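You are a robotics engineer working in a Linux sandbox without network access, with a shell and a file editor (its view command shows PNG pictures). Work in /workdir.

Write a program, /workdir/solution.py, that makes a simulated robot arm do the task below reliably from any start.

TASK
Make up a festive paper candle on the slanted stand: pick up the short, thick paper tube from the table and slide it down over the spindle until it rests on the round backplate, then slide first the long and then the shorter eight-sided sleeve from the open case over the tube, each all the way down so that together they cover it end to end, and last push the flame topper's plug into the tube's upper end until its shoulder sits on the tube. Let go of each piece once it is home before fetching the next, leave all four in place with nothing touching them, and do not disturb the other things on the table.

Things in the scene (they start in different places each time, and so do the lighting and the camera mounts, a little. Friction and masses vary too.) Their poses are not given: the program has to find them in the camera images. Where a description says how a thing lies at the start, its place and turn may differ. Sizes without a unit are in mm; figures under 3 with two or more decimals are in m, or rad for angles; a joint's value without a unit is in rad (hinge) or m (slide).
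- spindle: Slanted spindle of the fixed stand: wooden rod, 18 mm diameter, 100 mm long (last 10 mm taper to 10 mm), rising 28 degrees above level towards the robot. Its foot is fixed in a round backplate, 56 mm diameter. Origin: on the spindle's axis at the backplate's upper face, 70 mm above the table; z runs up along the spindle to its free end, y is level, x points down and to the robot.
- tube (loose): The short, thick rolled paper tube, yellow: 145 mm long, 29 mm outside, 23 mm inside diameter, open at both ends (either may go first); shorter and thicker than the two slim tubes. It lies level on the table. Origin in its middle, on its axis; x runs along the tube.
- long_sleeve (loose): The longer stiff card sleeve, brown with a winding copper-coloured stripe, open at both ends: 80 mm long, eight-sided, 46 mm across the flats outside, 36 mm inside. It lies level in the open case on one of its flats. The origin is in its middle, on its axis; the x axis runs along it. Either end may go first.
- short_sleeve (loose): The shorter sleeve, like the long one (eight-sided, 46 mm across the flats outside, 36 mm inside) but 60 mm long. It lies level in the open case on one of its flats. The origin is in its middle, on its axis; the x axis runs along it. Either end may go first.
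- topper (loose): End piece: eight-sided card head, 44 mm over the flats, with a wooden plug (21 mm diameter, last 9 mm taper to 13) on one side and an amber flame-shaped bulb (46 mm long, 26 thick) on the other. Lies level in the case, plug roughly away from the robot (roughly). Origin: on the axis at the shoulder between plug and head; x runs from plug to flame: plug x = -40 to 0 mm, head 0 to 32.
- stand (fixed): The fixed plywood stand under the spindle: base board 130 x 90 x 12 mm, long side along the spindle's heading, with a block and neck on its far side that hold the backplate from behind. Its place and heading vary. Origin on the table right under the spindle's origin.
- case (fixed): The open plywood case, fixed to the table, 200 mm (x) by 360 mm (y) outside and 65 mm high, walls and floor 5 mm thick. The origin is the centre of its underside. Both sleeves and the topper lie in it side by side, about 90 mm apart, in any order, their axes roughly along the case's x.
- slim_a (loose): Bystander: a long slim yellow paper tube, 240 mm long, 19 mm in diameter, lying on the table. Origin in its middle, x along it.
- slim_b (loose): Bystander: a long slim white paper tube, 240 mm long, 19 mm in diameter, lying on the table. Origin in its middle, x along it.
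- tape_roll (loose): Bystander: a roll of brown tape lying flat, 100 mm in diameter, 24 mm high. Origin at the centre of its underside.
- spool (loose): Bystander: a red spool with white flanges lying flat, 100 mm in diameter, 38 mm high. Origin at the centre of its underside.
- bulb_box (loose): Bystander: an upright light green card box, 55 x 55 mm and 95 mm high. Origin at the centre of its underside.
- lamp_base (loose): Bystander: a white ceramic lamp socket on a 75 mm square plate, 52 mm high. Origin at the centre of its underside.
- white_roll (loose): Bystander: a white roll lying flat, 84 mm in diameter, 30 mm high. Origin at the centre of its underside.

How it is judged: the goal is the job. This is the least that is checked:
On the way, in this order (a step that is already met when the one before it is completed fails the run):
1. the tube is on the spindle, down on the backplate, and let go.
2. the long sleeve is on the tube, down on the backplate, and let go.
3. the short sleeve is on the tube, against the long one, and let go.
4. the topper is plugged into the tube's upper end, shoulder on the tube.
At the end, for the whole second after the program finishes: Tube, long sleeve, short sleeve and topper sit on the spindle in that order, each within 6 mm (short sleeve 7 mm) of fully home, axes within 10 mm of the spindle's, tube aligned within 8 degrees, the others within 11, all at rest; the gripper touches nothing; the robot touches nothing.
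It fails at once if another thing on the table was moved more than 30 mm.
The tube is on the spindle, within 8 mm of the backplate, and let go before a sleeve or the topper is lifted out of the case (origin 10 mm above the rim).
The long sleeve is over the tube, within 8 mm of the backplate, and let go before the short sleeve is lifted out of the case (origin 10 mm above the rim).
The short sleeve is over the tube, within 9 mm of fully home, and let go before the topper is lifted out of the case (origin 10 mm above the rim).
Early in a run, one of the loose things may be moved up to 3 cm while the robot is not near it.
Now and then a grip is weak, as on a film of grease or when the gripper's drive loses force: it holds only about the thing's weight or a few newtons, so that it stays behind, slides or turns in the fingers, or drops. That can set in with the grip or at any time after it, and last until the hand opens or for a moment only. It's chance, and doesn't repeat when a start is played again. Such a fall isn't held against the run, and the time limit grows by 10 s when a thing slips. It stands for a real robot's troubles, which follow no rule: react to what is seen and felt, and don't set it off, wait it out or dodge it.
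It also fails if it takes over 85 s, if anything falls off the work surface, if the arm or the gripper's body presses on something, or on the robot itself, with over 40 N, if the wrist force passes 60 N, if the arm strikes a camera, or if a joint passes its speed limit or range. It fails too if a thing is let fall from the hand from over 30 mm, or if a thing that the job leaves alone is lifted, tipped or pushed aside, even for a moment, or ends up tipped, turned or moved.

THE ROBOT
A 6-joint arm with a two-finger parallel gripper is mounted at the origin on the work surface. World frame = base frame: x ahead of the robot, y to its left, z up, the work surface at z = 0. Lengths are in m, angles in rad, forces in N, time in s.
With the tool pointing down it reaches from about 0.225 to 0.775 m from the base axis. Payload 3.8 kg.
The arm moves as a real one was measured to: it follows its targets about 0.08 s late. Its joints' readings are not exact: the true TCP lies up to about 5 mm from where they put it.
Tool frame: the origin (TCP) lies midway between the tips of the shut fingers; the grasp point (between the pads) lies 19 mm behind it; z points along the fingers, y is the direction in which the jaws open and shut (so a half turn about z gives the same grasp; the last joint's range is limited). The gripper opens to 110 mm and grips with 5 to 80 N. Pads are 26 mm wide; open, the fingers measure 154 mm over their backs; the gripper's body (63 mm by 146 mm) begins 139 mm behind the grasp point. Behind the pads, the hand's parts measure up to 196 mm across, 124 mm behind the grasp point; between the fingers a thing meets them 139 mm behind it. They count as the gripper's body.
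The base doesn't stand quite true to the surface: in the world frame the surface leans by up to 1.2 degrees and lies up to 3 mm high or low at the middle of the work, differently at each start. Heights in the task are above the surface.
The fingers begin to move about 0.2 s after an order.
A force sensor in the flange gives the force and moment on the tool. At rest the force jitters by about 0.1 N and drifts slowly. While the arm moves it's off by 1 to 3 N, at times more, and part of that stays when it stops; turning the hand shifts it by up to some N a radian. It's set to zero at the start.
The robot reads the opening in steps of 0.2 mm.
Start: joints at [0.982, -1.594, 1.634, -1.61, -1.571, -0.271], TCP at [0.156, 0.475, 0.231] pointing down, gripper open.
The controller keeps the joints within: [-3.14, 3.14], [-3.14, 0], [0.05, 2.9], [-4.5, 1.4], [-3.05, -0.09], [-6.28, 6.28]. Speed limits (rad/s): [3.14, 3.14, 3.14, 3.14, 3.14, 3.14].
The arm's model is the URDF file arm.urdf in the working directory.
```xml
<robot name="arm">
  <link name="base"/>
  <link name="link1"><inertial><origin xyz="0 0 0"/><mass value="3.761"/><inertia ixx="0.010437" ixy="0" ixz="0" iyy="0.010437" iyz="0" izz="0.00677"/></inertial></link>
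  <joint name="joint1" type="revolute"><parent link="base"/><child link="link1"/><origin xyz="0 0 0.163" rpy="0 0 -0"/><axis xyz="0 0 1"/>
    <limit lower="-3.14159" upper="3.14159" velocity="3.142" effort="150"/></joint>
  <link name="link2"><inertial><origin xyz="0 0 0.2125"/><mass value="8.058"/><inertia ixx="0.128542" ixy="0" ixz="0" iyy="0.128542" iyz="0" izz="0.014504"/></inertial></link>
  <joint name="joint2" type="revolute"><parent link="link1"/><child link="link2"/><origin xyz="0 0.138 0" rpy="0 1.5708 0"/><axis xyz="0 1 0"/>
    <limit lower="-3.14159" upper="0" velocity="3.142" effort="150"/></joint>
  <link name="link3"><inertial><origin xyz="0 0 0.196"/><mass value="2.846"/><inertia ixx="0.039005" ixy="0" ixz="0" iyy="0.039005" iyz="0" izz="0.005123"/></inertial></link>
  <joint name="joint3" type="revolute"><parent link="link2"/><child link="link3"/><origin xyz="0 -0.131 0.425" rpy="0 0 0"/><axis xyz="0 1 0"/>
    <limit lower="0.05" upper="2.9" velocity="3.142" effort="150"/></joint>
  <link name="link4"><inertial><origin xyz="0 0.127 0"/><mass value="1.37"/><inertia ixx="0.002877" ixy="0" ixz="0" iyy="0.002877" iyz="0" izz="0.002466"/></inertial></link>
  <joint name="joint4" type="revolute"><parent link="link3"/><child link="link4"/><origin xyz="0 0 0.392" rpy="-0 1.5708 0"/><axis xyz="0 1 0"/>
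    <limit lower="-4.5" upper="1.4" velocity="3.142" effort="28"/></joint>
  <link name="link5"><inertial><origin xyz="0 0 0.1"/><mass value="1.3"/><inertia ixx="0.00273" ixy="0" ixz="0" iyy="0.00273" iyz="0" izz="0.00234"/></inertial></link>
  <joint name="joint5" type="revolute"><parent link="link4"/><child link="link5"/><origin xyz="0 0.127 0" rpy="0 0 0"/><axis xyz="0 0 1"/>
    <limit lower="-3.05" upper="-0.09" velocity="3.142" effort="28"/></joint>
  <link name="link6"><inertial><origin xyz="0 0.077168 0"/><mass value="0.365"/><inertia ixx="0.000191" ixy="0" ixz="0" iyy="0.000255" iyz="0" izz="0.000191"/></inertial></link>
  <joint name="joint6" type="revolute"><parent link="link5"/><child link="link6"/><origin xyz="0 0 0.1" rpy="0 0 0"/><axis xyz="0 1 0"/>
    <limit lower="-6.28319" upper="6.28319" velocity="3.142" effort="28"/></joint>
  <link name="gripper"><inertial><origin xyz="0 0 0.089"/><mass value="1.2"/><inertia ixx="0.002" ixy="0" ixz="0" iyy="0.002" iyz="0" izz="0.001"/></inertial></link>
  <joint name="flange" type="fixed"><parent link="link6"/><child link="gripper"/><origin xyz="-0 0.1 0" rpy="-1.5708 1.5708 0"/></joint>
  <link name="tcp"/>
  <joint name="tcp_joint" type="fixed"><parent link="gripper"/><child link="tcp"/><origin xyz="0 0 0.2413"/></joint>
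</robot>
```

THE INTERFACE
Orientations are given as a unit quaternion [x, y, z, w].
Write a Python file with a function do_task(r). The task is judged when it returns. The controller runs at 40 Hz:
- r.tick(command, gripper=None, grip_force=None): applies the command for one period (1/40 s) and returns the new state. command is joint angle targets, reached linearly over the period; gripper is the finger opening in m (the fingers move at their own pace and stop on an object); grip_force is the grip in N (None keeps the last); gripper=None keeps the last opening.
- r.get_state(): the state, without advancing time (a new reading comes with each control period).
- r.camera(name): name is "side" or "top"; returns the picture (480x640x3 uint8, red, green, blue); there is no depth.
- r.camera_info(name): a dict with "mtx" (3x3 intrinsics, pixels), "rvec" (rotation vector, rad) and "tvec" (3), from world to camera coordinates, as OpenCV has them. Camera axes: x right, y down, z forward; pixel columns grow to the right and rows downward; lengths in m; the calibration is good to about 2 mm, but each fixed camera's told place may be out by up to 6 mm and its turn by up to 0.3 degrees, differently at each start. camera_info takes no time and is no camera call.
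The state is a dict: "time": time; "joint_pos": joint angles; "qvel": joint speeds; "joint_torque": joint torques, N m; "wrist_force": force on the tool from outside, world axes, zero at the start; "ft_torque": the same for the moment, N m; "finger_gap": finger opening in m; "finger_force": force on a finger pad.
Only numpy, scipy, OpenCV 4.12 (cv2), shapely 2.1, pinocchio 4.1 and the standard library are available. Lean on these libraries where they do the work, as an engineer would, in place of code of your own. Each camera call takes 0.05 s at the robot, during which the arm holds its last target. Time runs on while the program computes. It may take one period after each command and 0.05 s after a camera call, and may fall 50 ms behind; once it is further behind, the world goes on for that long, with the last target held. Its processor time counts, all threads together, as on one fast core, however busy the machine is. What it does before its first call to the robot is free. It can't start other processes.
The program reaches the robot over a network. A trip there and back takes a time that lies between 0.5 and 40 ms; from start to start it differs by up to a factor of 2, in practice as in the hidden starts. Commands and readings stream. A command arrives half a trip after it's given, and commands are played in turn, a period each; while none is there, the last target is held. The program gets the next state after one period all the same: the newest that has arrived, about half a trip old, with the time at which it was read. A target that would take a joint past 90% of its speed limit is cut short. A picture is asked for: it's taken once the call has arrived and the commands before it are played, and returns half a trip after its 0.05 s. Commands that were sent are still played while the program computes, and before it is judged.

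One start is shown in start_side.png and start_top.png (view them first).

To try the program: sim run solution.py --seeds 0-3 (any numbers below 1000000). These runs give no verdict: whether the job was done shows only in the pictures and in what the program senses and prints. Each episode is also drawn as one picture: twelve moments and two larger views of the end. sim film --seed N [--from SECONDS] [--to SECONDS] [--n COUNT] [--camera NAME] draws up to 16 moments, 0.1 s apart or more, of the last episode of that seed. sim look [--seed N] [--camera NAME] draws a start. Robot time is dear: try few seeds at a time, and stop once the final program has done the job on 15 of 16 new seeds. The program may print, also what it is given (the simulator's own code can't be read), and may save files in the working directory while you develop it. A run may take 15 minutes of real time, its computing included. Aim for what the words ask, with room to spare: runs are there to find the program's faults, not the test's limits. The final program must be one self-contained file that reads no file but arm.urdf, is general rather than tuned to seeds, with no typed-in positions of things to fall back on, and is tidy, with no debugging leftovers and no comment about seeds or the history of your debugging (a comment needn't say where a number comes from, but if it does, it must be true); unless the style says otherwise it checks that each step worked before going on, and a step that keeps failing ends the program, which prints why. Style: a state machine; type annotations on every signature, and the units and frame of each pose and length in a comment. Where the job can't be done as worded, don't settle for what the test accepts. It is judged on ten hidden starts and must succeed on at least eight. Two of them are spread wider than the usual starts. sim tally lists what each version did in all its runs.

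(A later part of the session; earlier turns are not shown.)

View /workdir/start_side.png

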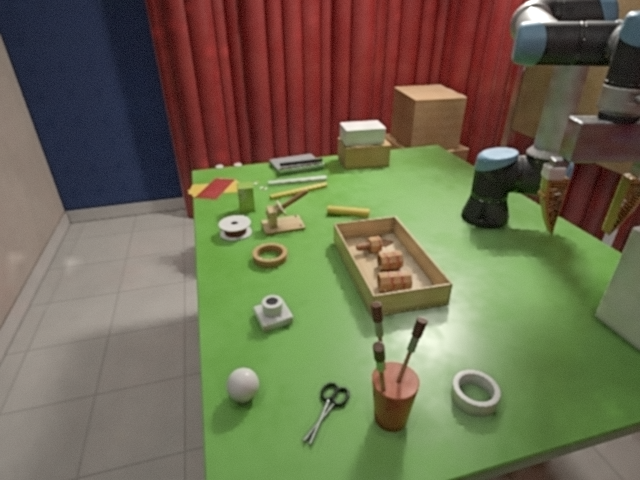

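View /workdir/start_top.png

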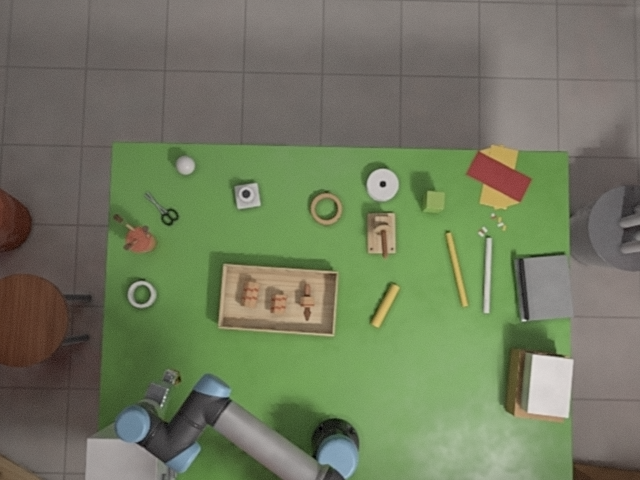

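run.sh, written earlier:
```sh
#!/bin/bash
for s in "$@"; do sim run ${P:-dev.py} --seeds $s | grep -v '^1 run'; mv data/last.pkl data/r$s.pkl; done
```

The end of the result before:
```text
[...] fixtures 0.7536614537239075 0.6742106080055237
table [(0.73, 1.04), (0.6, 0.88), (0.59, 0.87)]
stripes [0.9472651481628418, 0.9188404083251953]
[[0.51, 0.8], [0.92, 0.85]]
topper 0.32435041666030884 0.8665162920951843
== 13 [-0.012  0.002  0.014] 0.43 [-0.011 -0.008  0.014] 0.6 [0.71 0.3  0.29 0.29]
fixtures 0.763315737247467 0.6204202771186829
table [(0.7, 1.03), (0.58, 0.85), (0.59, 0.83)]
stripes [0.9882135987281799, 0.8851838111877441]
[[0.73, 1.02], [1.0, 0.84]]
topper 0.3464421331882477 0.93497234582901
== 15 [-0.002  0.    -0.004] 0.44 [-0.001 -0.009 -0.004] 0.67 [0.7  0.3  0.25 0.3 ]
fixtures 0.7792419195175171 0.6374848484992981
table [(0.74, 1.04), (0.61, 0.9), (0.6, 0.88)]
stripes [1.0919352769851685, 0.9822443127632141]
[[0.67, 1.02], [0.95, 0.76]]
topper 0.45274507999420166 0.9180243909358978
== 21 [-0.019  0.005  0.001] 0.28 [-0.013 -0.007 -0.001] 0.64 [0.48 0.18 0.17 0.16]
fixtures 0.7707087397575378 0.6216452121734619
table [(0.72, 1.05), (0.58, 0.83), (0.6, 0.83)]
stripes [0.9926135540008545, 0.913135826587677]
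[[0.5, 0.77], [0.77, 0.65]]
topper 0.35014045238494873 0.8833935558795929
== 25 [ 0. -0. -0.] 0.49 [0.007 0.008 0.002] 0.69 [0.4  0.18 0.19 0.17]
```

```bash
cd /workdir; time ./run.sh 1
```

```text
seed 1: ran (45.48 s, 0.95 s of it while the program computed)
  peaks (forces smoothed over 0.04 s; joint_speed as a share of its limit): {'wrist_N': 26.15, 'joint_speed': 0.68}
  printed:
      0.0 s  SURVEY tube
    fixtures 0.7061962485313416 0.6587758660316467
    table [(0.72, 1.06), (0.58, 0.92), (0.6, 0.91)]
      0.0 s  PROBE tube
    pinch 1.34 0.037848
    pinch 1.12 0.0166
    pinch 0.32 0.016268
    pinch 0.11 0.016268
    pinch -0.05 0.016268
    touch 12.61 0.12748719822411658 0.6
    touch 3.64 0.3613802516429132 0.5
    touch 20.25 0.3117586993630539 0.5
    spindle [-2.5 12.6  3.7] [ 0.   -1.22 -0.08]
    side [0.0015 0.0004 0.0002] 0.4707042872905731 [ 0.60665529 -0.01114132  0.00208473]
    side [-0.0098 -0.0075 -0.0119] 0.6225599646568298
      8.8 s  LOCATE tube
    table [(0.73, 1.06), (0.57, 0.91), (0.6, 0.91)]
     10.2 s  PICK tube
    touch 9.91 0.2390177297104401 3.1
    gap 0.025564 29.99564284250397
     12.6 s  CARRY tube
    gap 0.02656 9.352408291306347
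     13.9 s  INSPECT tube
    held [ 1.5  0.  -3.1] [0.  0.7 0. ] 0.58
     14.0 s  INSERT tube
    insert [-1.8  0.1 -0.7] [ 0. -0.] [1.5 1.2 1.7] [25.7 -2.5  7.9]
     16.7 s  RELEASE tube
     17.8 s  VERIFY tube
    seated [ 1.5  0.  -2. ] [0.  0.7 0. ] 0.7
     17.8 s  LOCATE long sleeve
    stripes [1.2067813873291016, 1.044494390487671]
    [[0.78, 0.96], [0.98, 0.86]]
    topper 0.7043769359588623 0.920708954334259
     18.9 s  PICK long sleeve
    touch 9.45 0.1965056951820543 3.3
    gap 0.043658 29.996247501720745
     21.4 s  CARRY long sleeve
    gap 0.043658 29.996191004241837
     22.9 s  INSPECT long sleeve
    held [ 0.9  0.  -4.5] [ 0. -1.  0.] 0.57
     23.0 s  INSERT long sleeve
    insert [ 0.7  0.  -3.3] [ 0. -0.] [1.7 1.8 1.5] [23.4 -1.2  4.3]
     26.1 s  RELEASE long sleeve
     27.2 s  VERIFY long sleeve
    seated [ 2.2  0.  -1.5] [0.  0.3 0. ] 0.55
     27.2 s  LOCATE short sleeve
    stripes [1.1904722452163696]
    [[0.97]]
    topper 0.6894108057022095 0.9400650560855865
     28.4 s  PICK short sleeve
    touch 9.01 0.10764977309861479 3.7
    gap 0.043658 29.984107724969054
     30.9 s  CARRY short sleeve
    gap 0.043658 29.98416387468012
     32.6 s  INSPECT short sleeve
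    held [ 0.9  0.  -5.2] [0.  2.7 0. ] 0.49
     32.7 s  INSERT short sleeve
    insert [ 0.9  0.1 -3.4] [0. 0.] [1.4 1.3 1.5] [26.1 -1.8  4.6]
     34.8 s  RELEASE short sleeve
     35.9 s  VERIFY short sleeve
    seated [-5.4  0.  -2.1] [0.  4.4 0. ] 0.45
     35.9 s  LOCATE topper
    stripes []
    []
    topper 0.690711498260498 0.9188087582588196
     37.0 s  PICK topper
    touch 10.36 0.19555373864989178 3.5
    gap 0.041666 29.983947708920482
     39.5 s  CARRY topper
    gap 0.041666 29.98354128187998
     41.1 s  INSPECT topper
    held [-1.2  0.  -1.1] [ 0.  -1.9  0. ] 0.53
     41.2 s  INSERT topper
    insert [ 0.7  0.2 -3.1] [0. 0.] [1.2 0.7 1. ] [22.9 -0.6  3.5]
     43.0 s  RELEASE topper
     43.9 s  VERIFY topper
    seated [ 2.3 -0.  -1.8] [0.  6.1 0. ] 0.42
seed 1 drawn, picture: /workdir/pics/film_18_1.png

real	1m50.536s
user	0m0.052s
sys	0m0.012s
```

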